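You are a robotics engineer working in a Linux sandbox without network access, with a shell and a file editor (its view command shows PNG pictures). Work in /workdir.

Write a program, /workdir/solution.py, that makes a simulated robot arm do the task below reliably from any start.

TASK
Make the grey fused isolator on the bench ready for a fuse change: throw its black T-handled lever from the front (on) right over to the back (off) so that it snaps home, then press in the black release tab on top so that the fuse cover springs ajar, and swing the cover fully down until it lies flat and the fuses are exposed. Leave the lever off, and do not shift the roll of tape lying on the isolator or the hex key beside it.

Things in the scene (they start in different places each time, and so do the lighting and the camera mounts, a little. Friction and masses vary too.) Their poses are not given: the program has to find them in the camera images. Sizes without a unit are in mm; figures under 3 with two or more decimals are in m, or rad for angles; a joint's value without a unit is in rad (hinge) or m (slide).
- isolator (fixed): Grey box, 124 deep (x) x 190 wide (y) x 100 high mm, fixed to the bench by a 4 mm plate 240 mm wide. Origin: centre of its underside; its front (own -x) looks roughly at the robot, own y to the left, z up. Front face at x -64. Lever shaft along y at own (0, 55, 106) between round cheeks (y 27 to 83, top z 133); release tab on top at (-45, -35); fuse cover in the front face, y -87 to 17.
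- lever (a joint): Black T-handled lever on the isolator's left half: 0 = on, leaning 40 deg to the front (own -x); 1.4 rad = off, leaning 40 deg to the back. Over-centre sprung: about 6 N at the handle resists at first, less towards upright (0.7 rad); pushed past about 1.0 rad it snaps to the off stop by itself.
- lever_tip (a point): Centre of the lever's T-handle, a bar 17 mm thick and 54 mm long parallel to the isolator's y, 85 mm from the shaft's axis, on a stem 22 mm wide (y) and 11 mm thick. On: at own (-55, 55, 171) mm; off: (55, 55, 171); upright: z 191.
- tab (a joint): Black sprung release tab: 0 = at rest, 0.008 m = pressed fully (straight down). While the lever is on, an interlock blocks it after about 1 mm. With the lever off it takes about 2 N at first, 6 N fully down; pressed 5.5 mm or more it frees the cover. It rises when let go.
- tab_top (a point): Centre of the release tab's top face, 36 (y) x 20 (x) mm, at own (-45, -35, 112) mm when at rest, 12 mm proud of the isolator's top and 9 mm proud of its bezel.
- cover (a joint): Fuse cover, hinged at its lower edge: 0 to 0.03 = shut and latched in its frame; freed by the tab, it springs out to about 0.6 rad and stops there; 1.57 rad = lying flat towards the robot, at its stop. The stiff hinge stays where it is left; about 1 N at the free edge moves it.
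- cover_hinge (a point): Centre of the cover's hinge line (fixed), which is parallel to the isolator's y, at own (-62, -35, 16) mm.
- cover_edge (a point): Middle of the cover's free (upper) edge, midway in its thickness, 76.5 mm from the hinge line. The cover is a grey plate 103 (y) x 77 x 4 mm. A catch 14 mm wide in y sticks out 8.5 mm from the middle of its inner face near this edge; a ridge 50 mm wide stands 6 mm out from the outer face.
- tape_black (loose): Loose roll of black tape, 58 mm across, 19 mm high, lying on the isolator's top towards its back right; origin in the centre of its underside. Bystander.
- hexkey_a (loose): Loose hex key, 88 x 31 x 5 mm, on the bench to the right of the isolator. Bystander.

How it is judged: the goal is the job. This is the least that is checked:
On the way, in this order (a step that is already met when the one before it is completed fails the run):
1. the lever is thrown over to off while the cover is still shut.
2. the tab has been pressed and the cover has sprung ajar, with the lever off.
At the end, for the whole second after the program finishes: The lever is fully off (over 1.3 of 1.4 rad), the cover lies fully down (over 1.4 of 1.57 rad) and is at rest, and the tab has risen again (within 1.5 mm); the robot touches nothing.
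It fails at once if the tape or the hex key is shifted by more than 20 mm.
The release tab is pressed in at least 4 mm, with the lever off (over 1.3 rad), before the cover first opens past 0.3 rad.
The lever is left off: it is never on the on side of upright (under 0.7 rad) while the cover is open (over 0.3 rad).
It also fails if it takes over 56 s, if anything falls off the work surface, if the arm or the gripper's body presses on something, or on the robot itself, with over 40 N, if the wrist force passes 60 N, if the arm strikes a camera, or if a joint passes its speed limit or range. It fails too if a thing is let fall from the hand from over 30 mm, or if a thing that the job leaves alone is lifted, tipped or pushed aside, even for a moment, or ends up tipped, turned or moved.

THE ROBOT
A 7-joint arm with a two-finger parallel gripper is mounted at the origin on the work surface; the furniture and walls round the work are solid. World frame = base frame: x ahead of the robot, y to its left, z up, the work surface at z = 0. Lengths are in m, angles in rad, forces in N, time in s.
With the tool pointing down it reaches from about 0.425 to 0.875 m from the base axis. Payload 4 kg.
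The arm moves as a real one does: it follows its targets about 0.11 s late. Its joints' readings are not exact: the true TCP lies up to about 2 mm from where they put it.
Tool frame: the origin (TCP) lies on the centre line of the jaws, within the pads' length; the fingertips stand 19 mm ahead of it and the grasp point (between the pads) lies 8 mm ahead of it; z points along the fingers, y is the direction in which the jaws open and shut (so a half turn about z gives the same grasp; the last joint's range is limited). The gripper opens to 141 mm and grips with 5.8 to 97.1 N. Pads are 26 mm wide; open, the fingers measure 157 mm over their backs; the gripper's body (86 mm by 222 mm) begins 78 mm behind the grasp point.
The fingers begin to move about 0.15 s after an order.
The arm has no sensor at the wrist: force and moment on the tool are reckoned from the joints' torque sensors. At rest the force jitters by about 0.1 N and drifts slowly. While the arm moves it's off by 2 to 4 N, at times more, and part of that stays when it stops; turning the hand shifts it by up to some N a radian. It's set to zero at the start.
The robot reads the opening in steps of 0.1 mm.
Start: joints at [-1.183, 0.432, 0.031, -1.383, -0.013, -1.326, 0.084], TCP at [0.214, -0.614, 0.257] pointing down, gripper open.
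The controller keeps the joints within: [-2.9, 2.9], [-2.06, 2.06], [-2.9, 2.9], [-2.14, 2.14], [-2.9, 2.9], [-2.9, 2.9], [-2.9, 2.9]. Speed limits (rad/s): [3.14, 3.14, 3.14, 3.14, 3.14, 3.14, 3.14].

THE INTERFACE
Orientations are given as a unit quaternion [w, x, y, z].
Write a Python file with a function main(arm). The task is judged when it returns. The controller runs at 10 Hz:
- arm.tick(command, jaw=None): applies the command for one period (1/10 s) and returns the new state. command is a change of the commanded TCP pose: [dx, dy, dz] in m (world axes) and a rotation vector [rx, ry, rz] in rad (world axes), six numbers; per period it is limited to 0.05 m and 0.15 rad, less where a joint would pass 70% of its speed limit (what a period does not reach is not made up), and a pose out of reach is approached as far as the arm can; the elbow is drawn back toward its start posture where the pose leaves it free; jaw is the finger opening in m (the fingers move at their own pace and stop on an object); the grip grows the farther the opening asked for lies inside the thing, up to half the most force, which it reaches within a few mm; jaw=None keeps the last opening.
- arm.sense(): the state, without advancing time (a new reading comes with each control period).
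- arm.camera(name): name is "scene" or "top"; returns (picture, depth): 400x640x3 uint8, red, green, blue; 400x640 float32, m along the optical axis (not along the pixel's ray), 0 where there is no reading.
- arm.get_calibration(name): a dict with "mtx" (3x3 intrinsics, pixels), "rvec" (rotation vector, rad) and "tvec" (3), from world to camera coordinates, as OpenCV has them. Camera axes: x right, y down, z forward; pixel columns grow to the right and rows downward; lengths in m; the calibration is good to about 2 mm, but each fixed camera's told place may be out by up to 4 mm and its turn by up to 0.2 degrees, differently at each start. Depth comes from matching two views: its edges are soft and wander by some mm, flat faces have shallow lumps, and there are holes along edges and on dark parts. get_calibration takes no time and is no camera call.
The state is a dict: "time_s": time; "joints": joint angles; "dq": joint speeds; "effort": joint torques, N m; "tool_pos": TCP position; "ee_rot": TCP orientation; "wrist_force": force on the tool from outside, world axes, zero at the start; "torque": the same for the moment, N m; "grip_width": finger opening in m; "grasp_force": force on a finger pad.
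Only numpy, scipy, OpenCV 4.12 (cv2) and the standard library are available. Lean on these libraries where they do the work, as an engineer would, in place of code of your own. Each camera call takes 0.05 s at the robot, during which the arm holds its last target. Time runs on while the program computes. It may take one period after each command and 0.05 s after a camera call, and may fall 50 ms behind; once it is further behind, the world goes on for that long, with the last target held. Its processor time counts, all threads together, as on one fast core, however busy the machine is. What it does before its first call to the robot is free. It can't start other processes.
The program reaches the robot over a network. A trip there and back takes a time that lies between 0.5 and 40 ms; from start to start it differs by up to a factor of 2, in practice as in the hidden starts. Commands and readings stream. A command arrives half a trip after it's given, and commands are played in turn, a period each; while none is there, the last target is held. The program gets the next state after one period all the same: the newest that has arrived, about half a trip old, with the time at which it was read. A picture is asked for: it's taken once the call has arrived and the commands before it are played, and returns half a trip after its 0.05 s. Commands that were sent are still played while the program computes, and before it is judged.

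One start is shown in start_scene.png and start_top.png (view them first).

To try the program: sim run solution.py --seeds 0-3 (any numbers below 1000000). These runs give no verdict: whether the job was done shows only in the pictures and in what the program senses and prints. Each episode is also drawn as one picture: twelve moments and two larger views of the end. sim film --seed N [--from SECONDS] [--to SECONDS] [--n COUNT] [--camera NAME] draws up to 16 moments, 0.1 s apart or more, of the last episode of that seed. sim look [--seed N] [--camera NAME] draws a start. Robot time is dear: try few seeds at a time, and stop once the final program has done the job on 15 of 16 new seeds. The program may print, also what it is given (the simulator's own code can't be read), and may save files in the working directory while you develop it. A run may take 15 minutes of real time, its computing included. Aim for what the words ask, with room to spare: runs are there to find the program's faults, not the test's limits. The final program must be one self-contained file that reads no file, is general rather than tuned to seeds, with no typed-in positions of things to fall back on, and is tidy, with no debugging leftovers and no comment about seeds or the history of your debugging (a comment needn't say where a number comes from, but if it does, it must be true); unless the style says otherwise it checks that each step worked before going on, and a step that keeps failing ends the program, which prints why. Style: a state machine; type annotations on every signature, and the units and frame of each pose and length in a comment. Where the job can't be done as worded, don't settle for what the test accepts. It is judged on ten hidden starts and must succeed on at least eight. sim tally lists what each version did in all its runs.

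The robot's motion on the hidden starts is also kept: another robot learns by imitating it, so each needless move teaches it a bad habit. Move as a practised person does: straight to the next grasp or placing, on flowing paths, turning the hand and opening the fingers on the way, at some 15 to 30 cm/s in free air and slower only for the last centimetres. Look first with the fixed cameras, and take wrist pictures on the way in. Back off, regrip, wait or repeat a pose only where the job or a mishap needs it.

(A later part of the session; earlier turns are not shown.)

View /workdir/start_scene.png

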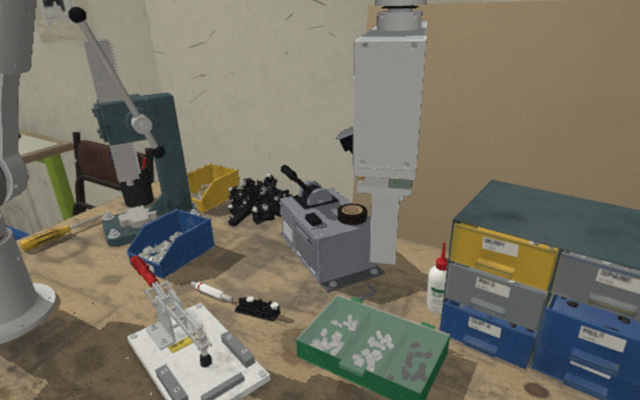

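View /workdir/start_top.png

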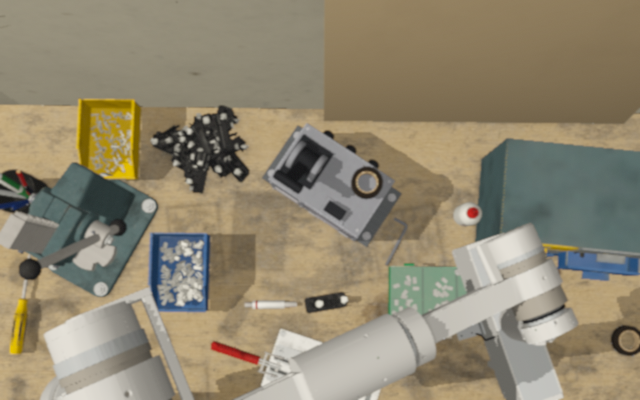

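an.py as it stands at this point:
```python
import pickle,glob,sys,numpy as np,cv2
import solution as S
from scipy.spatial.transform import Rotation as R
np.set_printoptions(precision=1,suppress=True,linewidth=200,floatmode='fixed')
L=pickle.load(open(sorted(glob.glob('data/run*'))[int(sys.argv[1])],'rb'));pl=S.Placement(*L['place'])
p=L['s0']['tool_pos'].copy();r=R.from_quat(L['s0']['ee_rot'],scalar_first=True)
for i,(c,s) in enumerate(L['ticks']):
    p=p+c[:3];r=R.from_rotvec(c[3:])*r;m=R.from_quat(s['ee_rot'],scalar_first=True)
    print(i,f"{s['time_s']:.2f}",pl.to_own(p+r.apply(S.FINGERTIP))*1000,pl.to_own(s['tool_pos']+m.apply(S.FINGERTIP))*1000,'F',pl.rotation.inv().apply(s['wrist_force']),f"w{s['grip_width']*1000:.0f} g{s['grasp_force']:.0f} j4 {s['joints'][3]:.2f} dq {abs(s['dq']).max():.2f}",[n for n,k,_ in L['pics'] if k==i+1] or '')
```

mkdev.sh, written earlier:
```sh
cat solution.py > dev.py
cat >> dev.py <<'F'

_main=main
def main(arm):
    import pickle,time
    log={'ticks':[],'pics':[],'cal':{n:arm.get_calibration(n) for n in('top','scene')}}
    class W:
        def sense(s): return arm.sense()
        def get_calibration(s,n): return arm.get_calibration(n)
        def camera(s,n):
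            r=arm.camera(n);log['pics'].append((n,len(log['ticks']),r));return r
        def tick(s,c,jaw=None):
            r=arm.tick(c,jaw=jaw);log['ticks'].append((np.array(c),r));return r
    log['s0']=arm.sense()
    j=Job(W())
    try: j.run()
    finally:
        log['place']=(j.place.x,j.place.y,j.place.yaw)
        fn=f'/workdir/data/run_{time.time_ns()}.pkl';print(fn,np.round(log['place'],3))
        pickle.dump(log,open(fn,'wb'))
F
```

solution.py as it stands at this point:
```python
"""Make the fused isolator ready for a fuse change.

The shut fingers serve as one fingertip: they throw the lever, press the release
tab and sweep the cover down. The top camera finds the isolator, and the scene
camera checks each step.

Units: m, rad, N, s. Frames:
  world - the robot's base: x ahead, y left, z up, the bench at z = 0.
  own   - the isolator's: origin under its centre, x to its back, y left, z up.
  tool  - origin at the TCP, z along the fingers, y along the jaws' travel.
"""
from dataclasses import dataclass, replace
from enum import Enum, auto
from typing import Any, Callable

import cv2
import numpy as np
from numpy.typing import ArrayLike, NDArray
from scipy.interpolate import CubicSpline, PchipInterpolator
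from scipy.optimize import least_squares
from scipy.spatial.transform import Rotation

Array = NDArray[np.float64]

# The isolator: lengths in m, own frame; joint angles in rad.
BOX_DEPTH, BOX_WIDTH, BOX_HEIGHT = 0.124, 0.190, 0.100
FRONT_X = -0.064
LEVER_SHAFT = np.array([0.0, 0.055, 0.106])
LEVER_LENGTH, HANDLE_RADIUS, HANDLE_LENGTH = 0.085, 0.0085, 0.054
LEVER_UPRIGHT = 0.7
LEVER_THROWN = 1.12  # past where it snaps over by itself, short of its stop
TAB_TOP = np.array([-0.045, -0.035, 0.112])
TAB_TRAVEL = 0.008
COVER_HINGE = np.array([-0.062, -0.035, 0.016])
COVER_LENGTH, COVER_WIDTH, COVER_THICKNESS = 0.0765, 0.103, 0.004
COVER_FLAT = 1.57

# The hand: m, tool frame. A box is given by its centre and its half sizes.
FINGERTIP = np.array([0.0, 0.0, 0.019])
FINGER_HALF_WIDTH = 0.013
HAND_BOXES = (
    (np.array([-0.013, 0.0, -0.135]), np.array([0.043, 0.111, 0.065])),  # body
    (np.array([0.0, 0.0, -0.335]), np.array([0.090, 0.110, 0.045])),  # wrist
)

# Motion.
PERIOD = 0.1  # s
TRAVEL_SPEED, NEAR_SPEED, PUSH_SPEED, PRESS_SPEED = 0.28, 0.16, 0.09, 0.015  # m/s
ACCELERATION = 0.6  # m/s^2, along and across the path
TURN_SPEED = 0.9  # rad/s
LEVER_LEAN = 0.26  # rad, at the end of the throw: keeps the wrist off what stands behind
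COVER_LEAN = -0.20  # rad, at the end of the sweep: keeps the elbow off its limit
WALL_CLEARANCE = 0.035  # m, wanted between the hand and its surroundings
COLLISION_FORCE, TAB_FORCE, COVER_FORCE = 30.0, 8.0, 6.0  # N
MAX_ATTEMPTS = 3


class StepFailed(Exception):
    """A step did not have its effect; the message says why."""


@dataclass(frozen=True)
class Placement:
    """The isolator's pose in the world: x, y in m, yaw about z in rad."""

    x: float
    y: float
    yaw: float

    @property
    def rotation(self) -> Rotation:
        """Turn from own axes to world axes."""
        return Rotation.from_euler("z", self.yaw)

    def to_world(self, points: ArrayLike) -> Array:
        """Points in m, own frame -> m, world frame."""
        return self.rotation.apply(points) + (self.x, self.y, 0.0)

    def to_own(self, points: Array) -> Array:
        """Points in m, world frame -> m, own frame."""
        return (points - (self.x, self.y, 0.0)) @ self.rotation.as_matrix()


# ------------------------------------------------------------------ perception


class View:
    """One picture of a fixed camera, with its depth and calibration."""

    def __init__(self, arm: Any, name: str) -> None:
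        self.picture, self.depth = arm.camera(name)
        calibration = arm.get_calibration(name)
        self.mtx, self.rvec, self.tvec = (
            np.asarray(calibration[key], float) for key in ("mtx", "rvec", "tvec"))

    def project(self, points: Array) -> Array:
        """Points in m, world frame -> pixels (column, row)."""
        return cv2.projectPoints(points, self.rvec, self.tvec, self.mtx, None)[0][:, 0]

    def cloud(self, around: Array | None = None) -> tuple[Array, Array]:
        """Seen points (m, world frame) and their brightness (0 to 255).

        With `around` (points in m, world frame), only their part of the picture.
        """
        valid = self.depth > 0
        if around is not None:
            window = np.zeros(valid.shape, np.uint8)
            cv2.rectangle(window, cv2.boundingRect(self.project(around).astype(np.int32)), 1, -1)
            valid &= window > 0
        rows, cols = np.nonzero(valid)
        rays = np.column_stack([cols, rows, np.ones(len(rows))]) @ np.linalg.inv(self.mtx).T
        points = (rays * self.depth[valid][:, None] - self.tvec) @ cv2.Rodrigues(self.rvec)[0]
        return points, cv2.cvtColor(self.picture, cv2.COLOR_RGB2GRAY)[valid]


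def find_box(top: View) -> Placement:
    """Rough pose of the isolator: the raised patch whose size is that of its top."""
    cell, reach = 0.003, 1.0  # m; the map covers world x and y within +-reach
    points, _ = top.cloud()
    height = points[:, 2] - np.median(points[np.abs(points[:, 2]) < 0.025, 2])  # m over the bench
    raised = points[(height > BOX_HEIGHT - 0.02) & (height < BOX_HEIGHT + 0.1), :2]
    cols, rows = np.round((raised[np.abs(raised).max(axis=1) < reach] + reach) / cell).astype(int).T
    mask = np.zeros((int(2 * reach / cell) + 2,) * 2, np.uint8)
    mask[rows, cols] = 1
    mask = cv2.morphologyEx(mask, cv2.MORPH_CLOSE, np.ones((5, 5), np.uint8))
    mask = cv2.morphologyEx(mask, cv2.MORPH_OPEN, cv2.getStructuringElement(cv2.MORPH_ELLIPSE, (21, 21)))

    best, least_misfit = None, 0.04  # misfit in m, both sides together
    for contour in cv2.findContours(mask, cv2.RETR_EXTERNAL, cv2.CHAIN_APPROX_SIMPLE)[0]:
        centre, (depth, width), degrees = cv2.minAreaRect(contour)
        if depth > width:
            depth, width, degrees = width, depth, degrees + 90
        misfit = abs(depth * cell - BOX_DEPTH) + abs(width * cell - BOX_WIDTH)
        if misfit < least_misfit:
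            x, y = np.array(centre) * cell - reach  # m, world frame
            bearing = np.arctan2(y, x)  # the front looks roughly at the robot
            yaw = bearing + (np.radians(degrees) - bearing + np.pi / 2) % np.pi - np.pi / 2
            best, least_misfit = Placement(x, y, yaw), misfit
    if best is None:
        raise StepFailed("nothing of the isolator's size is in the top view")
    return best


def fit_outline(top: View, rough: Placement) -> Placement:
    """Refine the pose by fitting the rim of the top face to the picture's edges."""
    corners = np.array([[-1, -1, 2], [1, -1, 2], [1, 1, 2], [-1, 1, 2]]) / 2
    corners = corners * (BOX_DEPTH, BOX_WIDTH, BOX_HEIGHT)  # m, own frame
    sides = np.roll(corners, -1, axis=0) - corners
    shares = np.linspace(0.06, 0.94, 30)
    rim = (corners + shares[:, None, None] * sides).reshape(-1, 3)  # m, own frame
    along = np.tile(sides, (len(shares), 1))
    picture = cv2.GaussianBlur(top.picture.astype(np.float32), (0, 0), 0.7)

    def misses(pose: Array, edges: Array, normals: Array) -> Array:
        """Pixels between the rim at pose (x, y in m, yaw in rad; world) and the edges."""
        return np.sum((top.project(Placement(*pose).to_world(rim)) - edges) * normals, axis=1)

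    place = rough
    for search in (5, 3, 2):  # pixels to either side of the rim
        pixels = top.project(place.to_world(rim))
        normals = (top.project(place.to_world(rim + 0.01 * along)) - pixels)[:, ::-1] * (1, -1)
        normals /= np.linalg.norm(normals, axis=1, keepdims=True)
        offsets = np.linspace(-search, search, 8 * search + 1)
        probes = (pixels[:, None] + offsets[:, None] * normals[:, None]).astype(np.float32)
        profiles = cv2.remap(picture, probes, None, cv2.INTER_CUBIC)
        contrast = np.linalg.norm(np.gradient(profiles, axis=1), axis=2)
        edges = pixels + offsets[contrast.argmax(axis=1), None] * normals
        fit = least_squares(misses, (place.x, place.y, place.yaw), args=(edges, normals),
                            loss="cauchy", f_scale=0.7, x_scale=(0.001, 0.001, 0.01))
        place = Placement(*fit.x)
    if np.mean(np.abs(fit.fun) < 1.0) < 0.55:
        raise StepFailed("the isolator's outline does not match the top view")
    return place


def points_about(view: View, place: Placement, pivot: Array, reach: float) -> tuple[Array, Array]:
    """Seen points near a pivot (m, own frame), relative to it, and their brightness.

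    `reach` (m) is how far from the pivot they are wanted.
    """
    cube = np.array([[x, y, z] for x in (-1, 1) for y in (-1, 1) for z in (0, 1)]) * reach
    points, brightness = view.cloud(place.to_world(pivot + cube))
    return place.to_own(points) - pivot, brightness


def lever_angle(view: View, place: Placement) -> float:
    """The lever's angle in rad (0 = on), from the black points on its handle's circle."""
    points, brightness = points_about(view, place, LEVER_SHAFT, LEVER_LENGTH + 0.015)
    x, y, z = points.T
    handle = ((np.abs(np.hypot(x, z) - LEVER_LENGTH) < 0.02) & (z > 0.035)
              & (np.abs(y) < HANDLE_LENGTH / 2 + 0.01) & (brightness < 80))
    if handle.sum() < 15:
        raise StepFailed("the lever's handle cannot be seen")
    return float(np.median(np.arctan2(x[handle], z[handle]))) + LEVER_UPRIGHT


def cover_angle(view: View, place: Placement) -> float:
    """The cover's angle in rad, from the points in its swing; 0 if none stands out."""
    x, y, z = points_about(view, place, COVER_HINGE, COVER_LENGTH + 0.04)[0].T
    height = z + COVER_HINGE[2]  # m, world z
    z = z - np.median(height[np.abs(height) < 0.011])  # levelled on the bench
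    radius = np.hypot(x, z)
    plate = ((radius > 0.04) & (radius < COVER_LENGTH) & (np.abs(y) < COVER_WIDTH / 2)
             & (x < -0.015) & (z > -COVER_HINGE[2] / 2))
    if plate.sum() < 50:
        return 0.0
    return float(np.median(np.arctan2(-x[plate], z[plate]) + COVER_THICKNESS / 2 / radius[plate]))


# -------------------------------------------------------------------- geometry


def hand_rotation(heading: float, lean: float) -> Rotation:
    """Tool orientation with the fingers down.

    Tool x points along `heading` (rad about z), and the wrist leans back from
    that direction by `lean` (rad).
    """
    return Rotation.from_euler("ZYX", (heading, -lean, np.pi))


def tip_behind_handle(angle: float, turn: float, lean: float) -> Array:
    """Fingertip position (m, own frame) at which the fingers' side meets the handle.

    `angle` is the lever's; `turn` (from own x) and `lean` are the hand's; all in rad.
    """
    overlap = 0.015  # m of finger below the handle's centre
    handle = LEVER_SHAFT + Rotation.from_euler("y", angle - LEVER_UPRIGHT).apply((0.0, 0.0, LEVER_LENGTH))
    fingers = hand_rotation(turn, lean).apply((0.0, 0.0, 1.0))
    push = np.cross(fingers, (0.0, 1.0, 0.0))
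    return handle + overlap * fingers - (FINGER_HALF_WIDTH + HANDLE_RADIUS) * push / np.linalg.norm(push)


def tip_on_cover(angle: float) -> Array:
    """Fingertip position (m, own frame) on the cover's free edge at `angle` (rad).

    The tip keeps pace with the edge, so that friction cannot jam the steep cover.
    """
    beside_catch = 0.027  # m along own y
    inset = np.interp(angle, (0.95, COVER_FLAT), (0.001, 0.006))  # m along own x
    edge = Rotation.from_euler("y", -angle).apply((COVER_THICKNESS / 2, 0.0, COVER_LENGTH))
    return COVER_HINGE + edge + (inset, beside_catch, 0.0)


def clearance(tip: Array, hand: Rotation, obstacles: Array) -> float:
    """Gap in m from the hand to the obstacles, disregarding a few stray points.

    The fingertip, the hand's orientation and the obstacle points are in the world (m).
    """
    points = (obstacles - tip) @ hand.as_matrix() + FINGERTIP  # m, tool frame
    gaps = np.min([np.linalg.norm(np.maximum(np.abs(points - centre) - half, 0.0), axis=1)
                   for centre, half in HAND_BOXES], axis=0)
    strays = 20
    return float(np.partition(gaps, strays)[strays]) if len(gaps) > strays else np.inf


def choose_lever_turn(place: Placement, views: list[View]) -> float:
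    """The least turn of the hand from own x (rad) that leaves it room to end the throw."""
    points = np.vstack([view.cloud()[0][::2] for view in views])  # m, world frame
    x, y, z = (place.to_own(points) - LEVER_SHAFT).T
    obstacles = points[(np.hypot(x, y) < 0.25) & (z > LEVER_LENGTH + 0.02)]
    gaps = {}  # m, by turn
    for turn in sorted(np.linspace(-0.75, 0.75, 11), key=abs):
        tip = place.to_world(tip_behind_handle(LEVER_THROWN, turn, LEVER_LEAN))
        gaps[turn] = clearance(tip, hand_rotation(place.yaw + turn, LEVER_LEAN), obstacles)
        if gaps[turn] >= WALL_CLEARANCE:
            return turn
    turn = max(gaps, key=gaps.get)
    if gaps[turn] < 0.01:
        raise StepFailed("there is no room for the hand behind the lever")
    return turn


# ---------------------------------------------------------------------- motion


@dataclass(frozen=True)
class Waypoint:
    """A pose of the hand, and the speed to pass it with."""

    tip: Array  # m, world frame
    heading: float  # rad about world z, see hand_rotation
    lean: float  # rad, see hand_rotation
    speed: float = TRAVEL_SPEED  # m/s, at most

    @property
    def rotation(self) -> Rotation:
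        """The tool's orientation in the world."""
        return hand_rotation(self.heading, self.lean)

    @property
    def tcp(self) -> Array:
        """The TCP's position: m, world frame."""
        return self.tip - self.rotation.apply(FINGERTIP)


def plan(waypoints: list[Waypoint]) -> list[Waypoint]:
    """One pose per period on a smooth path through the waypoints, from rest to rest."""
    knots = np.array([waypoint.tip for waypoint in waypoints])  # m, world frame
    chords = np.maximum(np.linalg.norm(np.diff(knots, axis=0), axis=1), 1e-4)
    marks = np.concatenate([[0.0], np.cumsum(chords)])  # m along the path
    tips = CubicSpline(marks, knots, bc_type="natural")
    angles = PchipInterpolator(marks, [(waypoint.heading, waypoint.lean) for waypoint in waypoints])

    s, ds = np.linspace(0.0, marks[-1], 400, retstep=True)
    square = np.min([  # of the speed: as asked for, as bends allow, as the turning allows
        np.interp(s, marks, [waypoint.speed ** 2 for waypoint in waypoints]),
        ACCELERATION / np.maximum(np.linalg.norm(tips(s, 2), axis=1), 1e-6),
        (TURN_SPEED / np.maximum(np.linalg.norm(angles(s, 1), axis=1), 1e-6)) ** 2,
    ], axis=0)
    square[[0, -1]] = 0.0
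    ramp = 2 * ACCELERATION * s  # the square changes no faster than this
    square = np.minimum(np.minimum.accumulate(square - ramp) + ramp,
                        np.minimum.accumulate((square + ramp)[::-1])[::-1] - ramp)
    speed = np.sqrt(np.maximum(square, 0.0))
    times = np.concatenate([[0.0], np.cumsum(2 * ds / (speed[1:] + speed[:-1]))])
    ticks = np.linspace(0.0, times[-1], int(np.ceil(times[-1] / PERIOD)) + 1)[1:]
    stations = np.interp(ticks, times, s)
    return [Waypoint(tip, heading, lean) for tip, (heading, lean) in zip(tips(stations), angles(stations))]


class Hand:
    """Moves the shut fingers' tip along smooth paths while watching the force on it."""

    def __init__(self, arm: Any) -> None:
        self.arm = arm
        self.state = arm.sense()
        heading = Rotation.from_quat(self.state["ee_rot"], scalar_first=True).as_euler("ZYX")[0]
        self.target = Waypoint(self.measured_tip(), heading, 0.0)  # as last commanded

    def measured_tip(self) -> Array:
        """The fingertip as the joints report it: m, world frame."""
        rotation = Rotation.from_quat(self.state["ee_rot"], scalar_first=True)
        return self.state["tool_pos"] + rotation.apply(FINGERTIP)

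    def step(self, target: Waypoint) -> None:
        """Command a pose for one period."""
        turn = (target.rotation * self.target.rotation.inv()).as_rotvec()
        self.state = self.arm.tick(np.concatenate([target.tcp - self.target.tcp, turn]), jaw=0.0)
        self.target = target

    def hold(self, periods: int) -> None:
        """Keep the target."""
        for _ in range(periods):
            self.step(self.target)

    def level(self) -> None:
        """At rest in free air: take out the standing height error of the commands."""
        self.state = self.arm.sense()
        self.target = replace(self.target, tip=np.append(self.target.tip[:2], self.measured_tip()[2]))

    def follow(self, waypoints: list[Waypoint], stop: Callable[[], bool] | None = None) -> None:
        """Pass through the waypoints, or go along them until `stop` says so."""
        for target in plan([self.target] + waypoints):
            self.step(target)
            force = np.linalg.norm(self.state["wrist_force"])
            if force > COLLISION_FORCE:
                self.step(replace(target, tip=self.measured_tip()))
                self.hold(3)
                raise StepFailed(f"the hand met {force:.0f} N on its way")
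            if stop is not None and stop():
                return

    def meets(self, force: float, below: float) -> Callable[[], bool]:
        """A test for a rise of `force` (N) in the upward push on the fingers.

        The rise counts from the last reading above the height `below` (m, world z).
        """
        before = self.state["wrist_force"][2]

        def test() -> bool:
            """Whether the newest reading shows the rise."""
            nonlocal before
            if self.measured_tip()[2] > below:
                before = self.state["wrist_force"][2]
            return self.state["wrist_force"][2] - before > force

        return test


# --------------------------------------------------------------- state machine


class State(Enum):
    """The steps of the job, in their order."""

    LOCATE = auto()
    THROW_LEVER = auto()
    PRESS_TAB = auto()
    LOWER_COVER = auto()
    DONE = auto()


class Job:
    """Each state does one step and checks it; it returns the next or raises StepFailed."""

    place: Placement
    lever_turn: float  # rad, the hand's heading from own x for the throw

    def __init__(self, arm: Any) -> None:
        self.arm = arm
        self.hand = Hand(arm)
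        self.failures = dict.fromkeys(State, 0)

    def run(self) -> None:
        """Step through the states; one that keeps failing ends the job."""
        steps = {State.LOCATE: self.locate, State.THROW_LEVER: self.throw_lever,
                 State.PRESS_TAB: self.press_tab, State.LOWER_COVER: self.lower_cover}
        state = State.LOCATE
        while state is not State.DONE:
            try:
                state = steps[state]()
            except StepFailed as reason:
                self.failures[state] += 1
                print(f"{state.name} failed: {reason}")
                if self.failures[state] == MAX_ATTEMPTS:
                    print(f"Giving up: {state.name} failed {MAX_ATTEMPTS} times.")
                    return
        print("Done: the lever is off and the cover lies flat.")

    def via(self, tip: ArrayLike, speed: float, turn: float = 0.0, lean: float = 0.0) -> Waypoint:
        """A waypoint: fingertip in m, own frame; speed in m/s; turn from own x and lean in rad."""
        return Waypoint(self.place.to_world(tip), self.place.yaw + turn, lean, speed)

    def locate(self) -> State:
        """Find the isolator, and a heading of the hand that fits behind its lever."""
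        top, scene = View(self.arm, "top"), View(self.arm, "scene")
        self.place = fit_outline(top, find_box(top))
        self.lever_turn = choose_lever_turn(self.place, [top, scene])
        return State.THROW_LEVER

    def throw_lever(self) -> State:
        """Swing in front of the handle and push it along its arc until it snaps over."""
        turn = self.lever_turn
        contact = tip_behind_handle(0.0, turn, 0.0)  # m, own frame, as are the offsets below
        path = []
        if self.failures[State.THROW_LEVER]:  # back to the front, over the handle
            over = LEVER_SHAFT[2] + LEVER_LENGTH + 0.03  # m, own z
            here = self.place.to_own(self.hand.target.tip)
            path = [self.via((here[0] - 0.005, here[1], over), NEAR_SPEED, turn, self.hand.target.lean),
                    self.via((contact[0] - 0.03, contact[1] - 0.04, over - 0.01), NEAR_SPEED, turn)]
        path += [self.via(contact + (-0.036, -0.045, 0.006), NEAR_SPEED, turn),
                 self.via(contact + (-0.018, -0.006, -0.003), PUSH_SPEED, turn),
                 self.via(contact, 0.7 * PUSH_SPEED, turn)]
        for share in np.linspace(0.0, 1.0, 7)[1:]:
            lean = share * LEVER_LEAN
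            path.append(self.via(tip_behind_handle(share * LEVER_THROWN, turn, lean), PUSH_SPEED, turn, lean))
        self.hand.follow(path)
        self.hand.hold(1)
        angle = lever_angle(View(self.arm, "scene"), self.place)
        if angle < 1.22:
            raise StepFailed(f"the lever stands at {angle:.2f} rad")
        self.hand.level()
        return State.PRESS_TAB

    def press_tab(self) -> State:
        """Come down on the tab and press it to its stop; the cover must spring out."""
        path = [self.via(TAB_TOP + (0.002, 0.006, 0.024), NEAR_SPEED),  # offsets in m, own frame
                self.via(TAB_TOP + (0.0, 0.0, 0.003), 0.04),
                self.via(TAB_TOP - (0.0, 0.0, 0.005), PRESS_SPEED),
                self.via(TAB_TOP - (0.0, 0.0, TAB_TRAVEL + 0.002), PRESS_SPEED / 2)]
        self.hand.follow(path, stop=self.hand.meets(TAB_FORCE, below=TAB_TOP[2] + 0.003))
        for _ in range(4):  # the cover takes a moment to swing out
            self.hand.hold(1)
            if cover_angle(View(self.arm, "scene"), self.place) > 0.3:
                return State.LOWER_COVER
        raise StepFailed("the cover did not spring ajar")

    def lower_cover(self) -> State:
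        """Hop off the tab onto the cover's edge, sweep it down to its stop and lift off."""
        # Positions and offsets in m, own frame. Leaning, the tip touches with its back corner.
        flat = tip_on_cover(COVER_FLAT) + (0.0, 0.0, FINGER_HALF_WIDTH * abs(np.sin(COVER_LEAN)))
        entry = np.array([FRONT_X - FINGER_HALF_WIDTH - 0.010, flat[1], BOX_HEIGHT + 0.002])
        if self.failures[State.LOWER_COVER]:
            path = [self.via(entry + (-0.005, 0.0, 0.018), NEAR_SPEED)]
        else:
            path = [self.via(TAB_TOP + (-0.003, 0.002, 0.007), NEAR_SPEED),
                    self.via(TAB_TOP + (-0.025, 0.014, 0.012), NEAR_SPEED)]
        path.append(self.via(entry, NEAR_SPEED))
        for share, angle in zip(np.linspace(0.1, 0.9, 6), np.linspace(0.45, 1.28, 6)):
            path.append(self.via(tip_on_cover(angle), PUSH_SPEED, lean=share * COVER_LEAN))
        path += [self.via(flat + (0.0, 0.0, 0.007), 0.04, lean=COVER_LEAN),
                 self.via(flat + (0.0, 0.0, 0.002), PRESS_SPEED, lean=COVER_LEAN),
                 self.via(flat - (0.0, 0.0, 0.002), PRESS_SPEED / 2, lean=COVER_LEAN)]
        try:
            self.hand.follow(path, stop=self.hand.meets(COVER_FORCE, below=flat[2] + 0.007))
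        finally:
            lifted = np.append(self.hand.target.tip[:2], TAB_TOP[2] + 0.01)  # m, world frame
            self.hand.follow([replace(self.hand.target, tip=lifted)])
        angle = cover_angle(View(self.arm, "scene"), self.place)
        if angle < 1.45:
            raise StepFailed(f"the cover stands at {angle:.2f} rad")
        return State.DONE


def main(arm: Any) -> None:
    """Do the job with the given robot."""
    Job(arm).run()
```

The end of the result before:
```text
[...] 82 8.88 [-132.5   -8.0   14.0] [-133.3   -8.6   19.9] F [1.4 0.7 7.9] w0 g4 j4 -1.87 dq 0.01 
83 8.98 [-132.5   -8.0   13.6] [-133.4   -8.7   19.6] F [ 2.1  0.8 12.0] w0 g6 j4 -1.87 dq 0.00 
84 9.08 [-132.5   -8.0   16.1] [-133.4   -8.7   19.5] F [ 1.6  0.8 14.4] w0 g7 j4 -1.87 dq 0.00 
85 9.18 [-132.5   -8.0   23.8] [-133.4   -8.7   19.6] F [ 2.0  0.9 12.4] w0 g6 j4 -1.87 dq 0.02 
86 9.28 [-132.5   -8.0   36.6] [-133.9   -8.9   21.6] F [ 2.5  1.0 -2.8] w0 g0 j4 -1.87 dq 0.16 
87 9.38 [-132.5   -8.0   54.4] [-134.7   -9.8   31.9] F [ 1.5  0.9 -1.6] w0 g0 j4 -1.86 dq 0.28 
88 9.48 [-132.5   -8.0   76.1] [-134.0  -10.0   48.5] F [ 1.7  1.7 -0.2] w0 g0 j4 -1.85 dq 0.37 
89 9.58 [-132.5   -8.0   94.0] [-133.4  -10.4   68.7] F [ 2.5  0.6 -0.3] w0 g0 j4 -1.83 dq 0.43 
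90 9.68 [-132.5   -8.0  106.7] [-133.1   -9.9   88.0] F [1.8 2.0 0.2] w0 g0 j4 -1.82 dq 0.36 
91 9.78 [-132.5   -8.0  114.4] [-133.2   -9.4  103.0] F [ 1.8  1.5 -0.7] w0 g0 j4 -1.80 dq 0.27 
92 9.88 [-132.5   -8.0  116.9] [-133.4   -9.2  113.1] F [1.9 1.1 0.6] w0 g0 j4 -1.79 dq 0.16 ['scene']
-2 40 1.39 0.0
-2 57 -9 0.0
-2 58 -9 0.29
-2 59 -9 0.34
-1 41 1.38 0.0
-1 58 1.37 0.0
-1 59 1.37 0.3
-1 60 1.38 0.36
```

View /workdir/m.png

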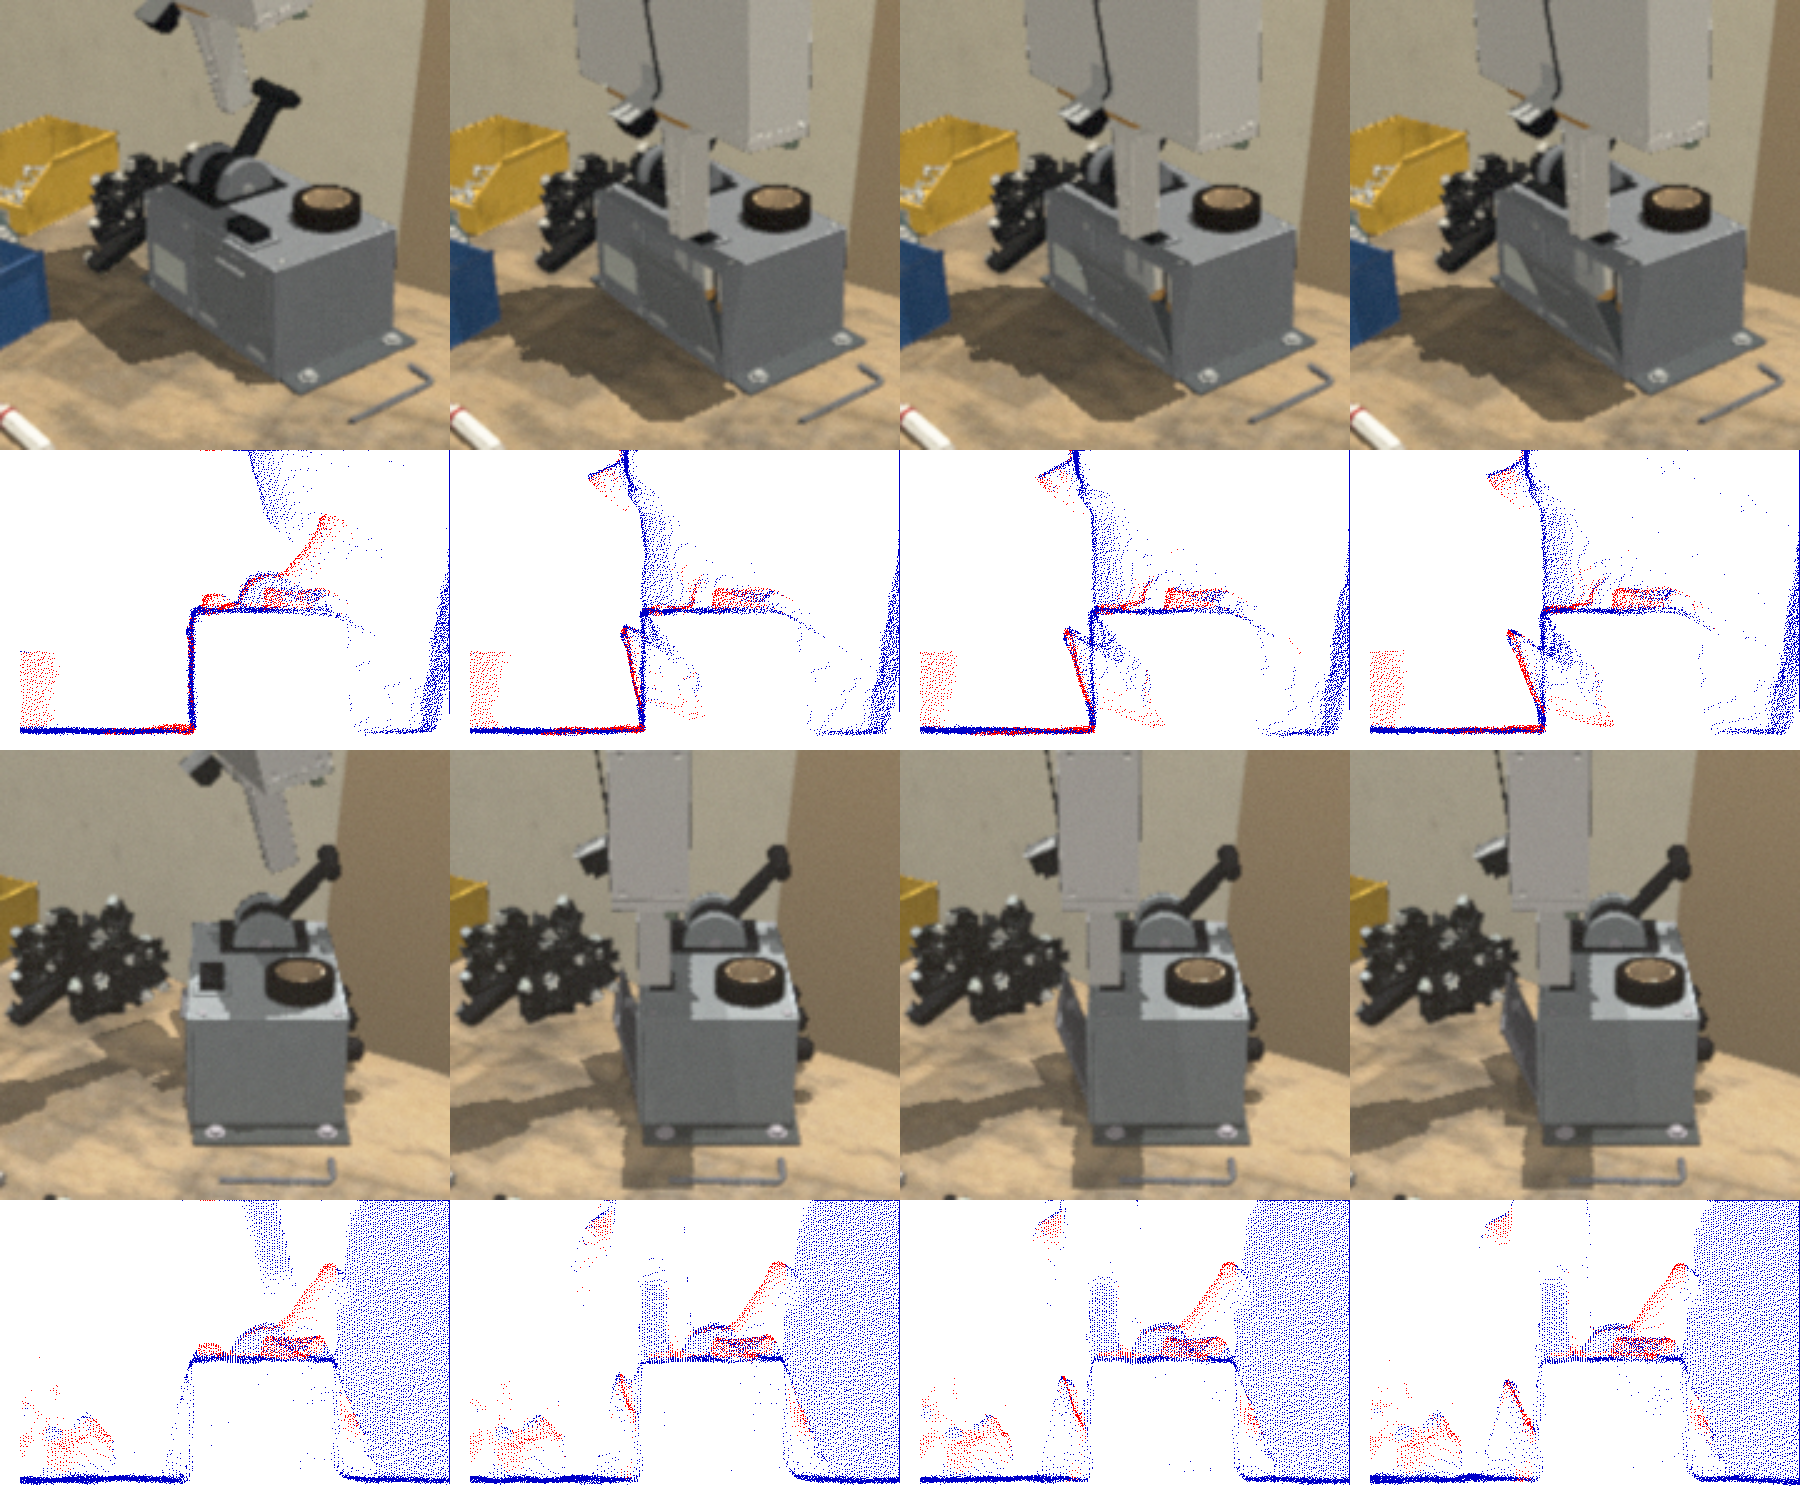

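```bash
cd /workdir; cat > ed.py <<'E'
s=open('solution.py').read()
def rep(a,b):
    global s
    assert s.count(a)==1,a
    s=s.replace(a,b)
rep('''are the hand's; all in rad.
    """
    overlap = 0.015  # m of finger below the handle's centre
''','''are the hand's; all in rad.
    The fingers rise a little faster than the handle, so that friction helps it up.
    """
    overlap = np.interp(angle, (0.0, LEVER_UPRIGHT), (0.026, 0.014))  # m below the handle's centre
''')
rep("(-0.036, -0.045, 0.006)","(-0.032, -0.045, 0.002)")
rep("(-0.018, -0.006, -0.003)","(-0.014, -0.006, -0.005)")
rep("30.0, 8.0, 6.0","35.0, 8.0, 6.0")
rep('''  # as last commanded
''','''  # as last commanded
        self.heights: list[tuple[float, float]] = []  # commanded and reported tip; m, world z
''')
rep('''        self.target = target

''','''        self.target = target
        self.heights.append((target.tip[2], self.measured_tip()[2]))

''')
a=s.index('        """At rest in free air');b=s.index("    def follow")
s=s[:a]+'''        """Take out the standing height error that the motion so far has shown."""
        commanded, reported = np.array(self.heights).T
        due = (commanded[:-2] + commanded[1:-1]) / 2  # readings lag by about 1.5 periods
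        error = np.median(reported[2:] - due)  # m
        self.target = replace(self.target, tip=self.target.tip + (0.0, 0.0, error))
        self.heights.clear()

'''+s[b:]
rep('''    def locate(self)''','''    def see(self, gauge: Callable[[View, Placement], float], least: float, what: str) -> None:
        """Watch a part in the scene camera until its angle has passed `least` (rad)."""
        for _ in range(MAX_LOOKS):
            angle = gauge(View(self.arm, "scene"), self.place)
            if angle > least:
                return
            self.hand.hold(1)
        raise StepFailed(f"the {what} is seen at {angle:.2f} rad, not past {least} rad")

    def locate(self)''')
rep("MAX_ATTEMPTS = 3\n","MAX_ATTEMPTS = 3  # per state\nMAX_LOOKS = 8  # per check; the sprung parts take a moment to move\n")
rep('''        self.hand.hold(1)
        angle = lever_angle(View(self.arm, "scene"), self.place)
        if angle < 1.22:
            raise StepFailed(f"the lever stands at {angle:.2f} rad")
''','''        self.see(lever_angle, 1.25, "lever")
''')
rep('''        for _ in range(4):  # the cover takes a moment to swing out
            self.hand.hold(1)
            if cover_angle(View(self.arm, "scene"), self.place) > 0.3:
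                return State.LOWER_COVER
        raise StepFailed("the cover did not spring ajar")
''','''        self.see(cover_angle, 0.3, "cover")
        return State.LOWER_COVER
''')
rep('''        angle = cover_angle(View(self.arm, "scene"), self.place)
        if angle < 1.45:
            raise StepFailed(f"the cover stands at {angle:.2f} rad")
''','''        self.see(cover_angle, 1.45, "cover")
''')
rep('''(0 = on), from the black points on its handle's circle."""''','''(0 = on), from the black points on its handle's circle; nan if unseen."""''')
rep('''        raise StepFailed("the lever's handle cannot be seen")''','''        return np.nan''')
open('solution.py','w').write(s)
E
python3 ed.py; sh mkdev.sh; sim run dev.py --seeds 5-8
cat > sm.py <<'E'
import pickle,glob,sys,numpy as np,cv2
import solution as S
from scipy.spatial.transform import Rotation as R
from scipy.spatial import cKDTree
np.set_printoptions(precision=2,suppress=True,linewidth=200)
def links(q):
    sg=(1,1,1,-1,1,-1,1);r=R.identity();rs=[]
    for i,a in enumerate('zyzyzyz'): r=r*R.from_euler(a,sg[i]*q[i]);rs.append(r)
    sh=np.array([0,0,.2764]);el=sh+rs[2].apply([0,0,.5014]);w0=el+rs[4].apply([0,-.05,0]);wr=el+rs[4].apply([0,-.05,.4474])
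    t=np.linspace(0,1,10)[:,None]
    return sh+t*(el-sh),el+t*(wr+rs[4].apply([0,.09,0])-el),wr+rs[4].apply([0,.05,0])+t*rs[4].apply([0,.10,0])
for f in sorted(glob.glob('data/run*'))[-int(sys.argv[1]):]:
    L=pickle.load(open(f,'rb'));pl=S.Placement(*L['place']);out=[];V=[]
    for n,k,r in L['pics']:
        class A:
            camera=lambda s,n:r
            get_calibration=lambda s,n:L['cal'][n]
        v=S.View(A(),n);V.append(v)
        if k: out.append((k,round(S.lever_angle(v,pl),2),round(S.cover_angle(v,pl),2)))
    P=V[1].cloud()[0];P=P[((P[:,0]>.55)|(P[:,1]>-.08)&(P[:,0]>.2))&(P[:,2]>.2)];T=cKDTree(P)
    cl=np.min([[T.query(l,k=10)[0][:,-1].min() for l in links(s['joints'])] for c,s in L['ticks']],0)
    F=np.array([s['wrist_force'] for c,s in L['ticks']]);k=out[0][0];k2=out[-2][0];Fn=np.linalg.norm(F,axis=1)
    tips=np.array([pl.to_own(s['tool_pos']+R.from_quat(s['ee_rot'],scalar_first=True).apply(S.FINGERTIP)) for c,s in L['ticks']])
    print(np.array(L['place']),'r',round(np.hypot(pl.x,pl.y),3),'F',np.array([Fn[:k].max(),Fn[k:k2+3].max(),Fn[k2+3:-12].max(),Fn[-12:].max()]).round(),'zmin',round(tips[k:k2+2,2].min()*1e3,1),round(tips[:,2].min()*1e3,1),'j4',round(min(s['joints'][3] for c,s in L['ticks']),2),'axis gaps',cl,'\n   ',out)
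E
python3 sm.py 4; python3 an.py -1 | sed -n '24,200p'
```

```text
seed 5: ran (11.43 s, 0.08 s of it while the program computed)
  peaks (forces smoothed over 0.04 s; joint_speed as a share of its limit): {'wrist_N': 15.85, 'joint_speed': 0.19}
  printed:
    Done: the lever is off and the cover lies flat.
    /workdir/data/run_1799217595032635759.pkl [ 0.488 -0.324 -0.835]
seed 6: ran (11.02 s, 0.08 s of it while the program computed)
  peaks (forces smoothed over 0.04 s; joint_speed as a share of its limit): {'wrist_N': 12.55, 'joint_speed': 0.21}
  printed:
    Done: the lever is off and the cover lies flat.
    /workdir/data/run_1799217594750459415.pkl [ 0.47  -0.386 -0.763]
seed 7: ran (11.34 s, 0.08 s of it while the program computed)
  peaks (forces smoothed over 0.04 s; joint_speed as a share of its limit): {'wrist_N': 17.46, 'joint_speed': 0.2}
  printed:
    Done: the lever is off and the cover lies flat.
    /workdir/data/run_1799217596242705986.pkl [ 0.477 -0.311 -0.875]
seed 8: ran (11.15 s, 0.07 s of it while the program computed)
  peaks (forces smoothed over 0.04 s; joint_speed as a share of its limit): {'wrist_N': 18.2, 'joint_speed': 0.21}
  printed:
    Done: the lever is off and the cover lies flat.
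    /workdir/data/run_1799217599588797687.pkl [ 0.452 -0.302 -0.447]
seed 5 drawn, picture: /workdir/pics/film_13_5.png
seed 6 drawn, picture: /workdir/pics/film_13_6.png
seed 7 drawn, picture: /workdir/pics/film_13_7.png
seed 8 drawn, picture: /workdir/pics/film_13_8.png
4 run
[ 0.47 -0.39 -0.76] r 0.608 F [11. 13.  5.  7.] zmin 103.7 20.1 j4 -1.91 axis gaps [0.18 0.18 0.16] 
    [(38, 1.18, 0.0), (39, 1.33, 0.0), (57, 1.33, 0.0), (58, 1.34, 0.35), (91, 1.34, 1.59)]
[ 0.49 -0.32 -0.83] r 0.586 F [10. 16.  4. 10.] zmin 103.6 19.8 j4 -1.97 axis gaps [0.18 0.17 0.15] 
    [(41, 1.21, 0.0), (42, 1.4, 0.0), (59, 1.4, 0.0), (60, 1.4, 0.0), (61, 1.4, 0.35), (94, 1.41, 1.57)]
[ 0.48 -0.31 -0.87] r 0.57 F [12. 19.  4.  8.] zmin 103.6 19.9 j4 -2.0 axis gaps [0.18 0.18 0.15] 
    [(41, 1.17, 0.0), (42, 1.38, 0.0), (60, 1.36, 0.0), (61, 1.38, 0.34), (94, 1.39, 1.6)]
[ 0.45 -0.3  -0.45] r 0.543 F [ 8. 19. 10. 10.] zmin 103.6 19.7 j4 -2.06 axis gaps [0.18 0.17 0.18] 
    [(39, 1.15, 0.0), (40, 1.38, 0.0), (58, nan, 0.0), (59, nan, 0.33), (92, 1.4, 1.59)]
23 2.62 [-92.5  47.2 139.7] [-101.6   36.8  146.6] F [4.3 1.5 0.1] w0 g0 j4 -2.06 dq 0.29 
24 2.72 [-85.4  51.9 141.1] [-98.9  45.7 144.0] F [3.7 0.8 0.0] w0 g0 j4 -2.05 dq 0.19 
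25 2.82 [-78.7  54.4 143.7] [-90.3  52.3 144.3] F [ 4.3  2.2 -0.2] w0 g0 j4 -2.04 dq 0.18 
26 2.92 [-73.2  55.4 147.1] [-81.2  55.3 146.4] F [ 5.0  1.9 -0.8] w0 g0 j4 -2.02 dq 0.18 
27 3.02 [-67.4  55.3 152.0] [-75.8  56.0 149.3] F [ 4.5  1.3 -1.2] w0 g0 j4 -2.00 dq 0.13 
28 3.12 [-60.8  54.9 157.4] [-73.8  55.5 152.2] F [ 0.6  2.7 -0.3] w0 g2 j4 -1.99 dq 0.09 
29 3.22 [-53.1  54.9 162.1] [-70.5  55.3 154.8] F [-2.3  4.8 -3.5] w0 g3 j4 -1.99 dq 0.12 
30 3.32 [-45.0  55.0 166.0] [-63.5  55.3 159.8] F [-2.1  4.8 -1.2] w0 g4 j4 -1.99 dq 0.11 
31 3.42 [-36.7  55.0 169.3] [-55.6  55.4 164.5] F [-5.1  4.2  2.9] w0 g4 j4 -1.98 dq 0.12 
32 3.52 [-28.1  55.0 171.9] [-47.0  55.3 168.4] F [-4.7  3.9  4.9] w0 g4 j4 -1.97 dq 0.15 
33 3.62 [-19.2  55.0 173.3] [-37.4  55.2 171.6] F [-2.4  2.7  1.9] w0 g2 j4 -1.97 dq 0.25 
34 3.72 [-10.3  55.0 173.1] [-26.6  55.2 174.2] F [ 2.5  3.4 -1.9] w0 g1 j4 -1.97 dq 0.28 
35 3.82 [ -1.5  55.0 171.3] [-16.5  55.0 176.3] F [ 1.5  2.6 -1.2] w0 g1 j4 -1.96 dq 0.30 
36 3.92 [  7.1  55.0 168.6] [ -6.1  54.9 176.6] F [ 1.1  3.3 -0.6] w0 g1 j4 -1.96 dq 0.30 
37 4.02 [ 14.7  55.0 165.7] [  4.9  55.0 176.2] F [3.2 1.7 0.4] w0 g0 j4 -1.96 dq 0.36 
38 4.12 [ 17.4  55.0 164.5] [ 14.6  55.1 174.9] F [3.5 1.4 0.1] w0 g0 j4 -1.97 dq 0.28 ['scene']
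39 4.30 [ 17.4  55.0 164.5] [ 18.0  55.1 170.4] F [3.0 2.5 0.6] w0 g0 j4 -1.97 dq 0.03 ['scene']
40 4.48 [ 15.5  52.4 164.5] [ 17.1  54.7 169.0] F [3.2 2.6 0.7] w0 g0 j4 -1.97 dq 0.02 
41 4.58 [  9.5  44.8 164.3] [ 13.8  53.3 167.0] F [2.6 2.5 0.5] w0 g0 j4 -1.97 dq 0.23 
42 4.68 [ -0.3  32.4 163.7] [  8.5  48.6 166.1] F [3.8 3.3 1.1] w0 g0 j4 -1.96 dq 0.44 
43 4.78 [-13.2  15.5 161.8] [  0.7  38.3 165.7] F [3.6 3.3 0.1] w0 g0 j4 -1.94 dq 0.62 
44 4.88 [-26.2  -2.0 156.9] [-10.4  23.3 164.3] F [4.8 2.6 0.6] w0 g0 j4 -1.91 dq 0.63 
45 4.98 [-35.6 -15.7 148.9] [-22.7   6.0 160.6] F [2.9 2.3 0.9] w0 g0 j4 -1.89 dq 0.44 
46 5.08 [-41.4 -25.6 138.1] [-33.7 -11.2 154.0] F [4.6 2.2 1.2] w0 g0 j4 -1.88 dq 0.29 
47 5.18 [-44.1 -31.9 125.7] [-40.6 -26.4 146.0] F [4.3 1.2 1.2] w0 g0 j4 -1.88 dq 0.22 
48 5.28 [-44.9 -34.5 115.8] [-43.8 -32.6 134.9] F [ 4.5  0.8 -0.1] w0 g0 j4 -1.89 dq 0.23 
49 5.38 [-45.0 -35.1 110.5] [-44.7 -31.8 123.6] F [ 3.9  0.9 -0.8] w0 g0 j4 -1.90 dq 0.24 
50 5.48 [-45.0 -35.1 107.3] [-44.9 -31.4 116.3] F [4.4 1.9 0.8] w0 g0 j4 -1.91 dq 0.12 
51 5.58 [-45.0 -35.1 104.8] [-45.2 -32.0 112.2] F [ 4.4  3.1 -0.3] w0 g0 j4 -1.91 dq 0.08 
52 5.68 [-45.0 -35.0 103.1] [-45.3 -32.6 109.7] F [4.4 4.6 3.0] w0 g2 j4 -1.92 dq 0.05 
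53 5.78 [-45.0 -35.0 101.8] [-45.4 -33.2 107.8] F [4.7 4.8 3.9] w0 g2 j4 -1.92 dq 0.04 
54 5.88 [-45.0 -35.0 100.6] [-45.4 -33.6 106.3] F [4.6 4.6 4.2] w0 g2 j4 -1.92 dq 0.04 
55 5.98 [-45.0 -35.0  99.6] [-45.5 -34.0 104.9] F [5.0 5.1 5.1] w0 g2 j4 -1.92 dq 0.03 
56 6.08 [-45.0 -35.0  98.7] [-45.5 -34.1 103.7] F [4.8 5.7 8.1] w0 g4 j4 -1.92 dq 0.02 
57 6.18 [-45.0 -35.0  98.3] [-45.5 -34.1 103.6] F [ 4.5  6.2 14.0] w0 g7 j4 -1.92 dq 0.01 ['scene']
58 6.37 [-45.0 -35.0  98.3] [-45.5 -34.1 103.6] F [ 3.8  6.6 17.4] w0 g9 j4 -1.92 dq 0.01 ['scene']
59 6.55 [-45.1 -34.9 101.4] [-45.5 -34.1 103.6] F [ 4.2  6.5 17.6] w0 g9 j4 -1.92 dq 0.01 
60 6.65 [-46.0 -34.2 110.3] [-45.5 -34.1 103.6] F [ 5.3  5.6 12.9] w0 g6 j4 -1.92 dq 0.01 
61 6.75 [-50.0 -32.0 117.5] [-46.2 -34.3 106.9] F [8.4 2.1 2.7] w0 g2 j4 -1.92 dq 0.16 
62 6.85 [-58.7 -27.5 121.2] [-51.8 -33.7 114.2] F [ 4.9  1.7 -2.3] w0 g0 j4 -1.92 dq 0.27 
63 6.95 [-70.3 -20.9 120.2] [-56.7 -33.1 121.2] F [ 9.2  1.3 -1.8] w0 g0 j4 -1.93 dq 0.21 
64 7.05 [-79.3 -14.3 114.2] [-67.8 -26.3 123.1] F [ 3.9  3.4 -0.4] w0 g0 j4 -1.95 dq 0.29 
65 7.15 [-85.4  -9.2 103.8] [-78.7 -16.4 119.4] F [3.3 1.4 0.4] w0 g0 j4 -1.98 dq 0.30 
66 7.25 [-88.6  -7.6  90.4] [-84.6  -9.2 111.1] F [ 4.8  1.3 -0.8] w0 g0 j4 -2.01 dq 0.29 
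67 7.35 [-92.7  -8.0  81.9] [-88.3  -7.0 100.8] F [4.3 1.1 0.2] w0 g0 j4 -2.03 dq 0.26 
68 7.45 [-100.2   -8.1   77.6] [-92.1  -6.9  90.3] F [4.7 1.6 0.0] w0 g0 j4 -2.04 dq 0.15 
69 7.55 [-107.9   -8.0   73.0] [-96.4  -7.8  83.7] F [4.9 1.6 1.1] w0 g0 j4 -2.04 dq 0.10 
70 7.65 [-114.4   -8.0   67.2] [-103.6   -7.9   78.9] F [5.8 2.5 3.1] w0 g1 j4 -2.05 dq 0.10 
71 7.75 [-120.4   -8.0   60.7] [-110.8   -7.9   73.4] F [6.0 1.9 2.4] w0 g1 j4 -2.05 dq 0.13 
72 7.85 [-125.1   -8.0   53.3] [-117.7   -7.9   66.9] F [5.8 1.6 2.3] w0 g1 j4 -2.05 dq 0.15 
73 7.95 [-128.5   -8.0   45.2] [-123.6   -7.9   59.7] F [6.6 1.5 2.2] w0 g1 j4 -2.05 dq 0.19 
74 8.05 [-130.9   -8.0   36.8] [-129.1   -7.9   51.2] F [7.1 0.9 2.4] w0 g1 j4 -2.05 dq 0.22 
75 8.15 [-132.2   -8.0   29.2] [-133.5   -7.9   42.6] F [6.3 0.9 1.7] w0 g1 j4 -2.05 dq 0.24 
76 8.25 [-132.5   -8.0   24.0] [-135.8   -7.9   34.9] F [4.4 2.0 0.7] w0 g1 j4 -2.04 dq 0.20 
77 8.35 [-132.5   -8.0   20.7] [-137.0   -7.9   29.2] F [4.3 2.1 1.0] w0 g1 j4 -2.04 dq 0.12 
78 8.45 [-132.5   -8.0   18.8] [-136.0   -8.2   25.4] F [3.7 2.3 0.8] w0 g1 j4 -2.04 dq 0.09 
79 8.55 [-132.5   -8.0   17.4] [-134.6   -8.4   23.1] F [3.5 2.0 0.8] w0 g1 j4 -2.04 dq 0.06 
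80 8.65 [-132.5   -8.0   16.3] [-133.6   -8.5   21.7] F [3.6 1.5 0.7] w0 g0 j4 -2.04 dq 0.04 
81 8.75 [-132.5   -8.0   15.4] [-132.9   -8.3   20.5] F [3.5 2.0 0.6] w0 g0 j4 -2.04 dq 0.03 
82 8.85 [-132.5   -8.0   14.9] [-132.9   -8.3   19.9] F [3.4 2.5 6.6] w0 g3 j4 -2.04 dq 0.02 
83 8.95 [-132.5   -8.0   17.5] [-132.9   -8.3   19.7] F [3.6 2.5 8.9] w0 g5 j4 -2.04 dq 0.01 
84 9.05 [-132.5   -8.0   25.1] [-132.9   -8.3   19.8] F [3.6 2.4 7.6] w0 g4 j4 -2.04 dq 0.01 
85 9.15 [-132.5   -8.0   37.9] [-135.1   -8.0   23.1] F [ 4.5  2.6 -2.4] w0 g0 j4 -2.04 dq 0.22 
86 9.25 [-132.5   -8.0   55.8] [-135.8   -8.6   34.0] F [ 3.7  2.1 -2.6] w0 g0 j4 -2.03 dq 0.32 
87 9.35 [-132.5   -8.0   77.5] [-135.3   -8.6   50.2] F [ 3.9  2.4 -1.8] w0 g0 j4 -2.02 dq 0.43 
88 9.45 [-132.5   -8.0   95.3] [-134.9   -8.2   70.2] F [ 2.8  2.1 -1.0] w0 g0 j4 -2.00 dq 0.47 
89 9.55 [-132.5   -8.0  108.1] [-134.4   -8.1   89.5] F [ 3.1  3.0 -2.2] w0 g0 j4 -1.99 dq 0.40 
90 9.65 [-132.5   -8.0  115.7] [-134.3   -7.8  104.3] F [ 3.8  2.2 -0.5] w0 g0 j4 -1.97 dq 0.29 
91 9.75 [-132.5   -8.0  118.3] [-134.2   -7.5  114.4] F [ 4.9  2.0 -0.8] w0 g0 j4 -1.96 dq 0.17 ['scene']
```

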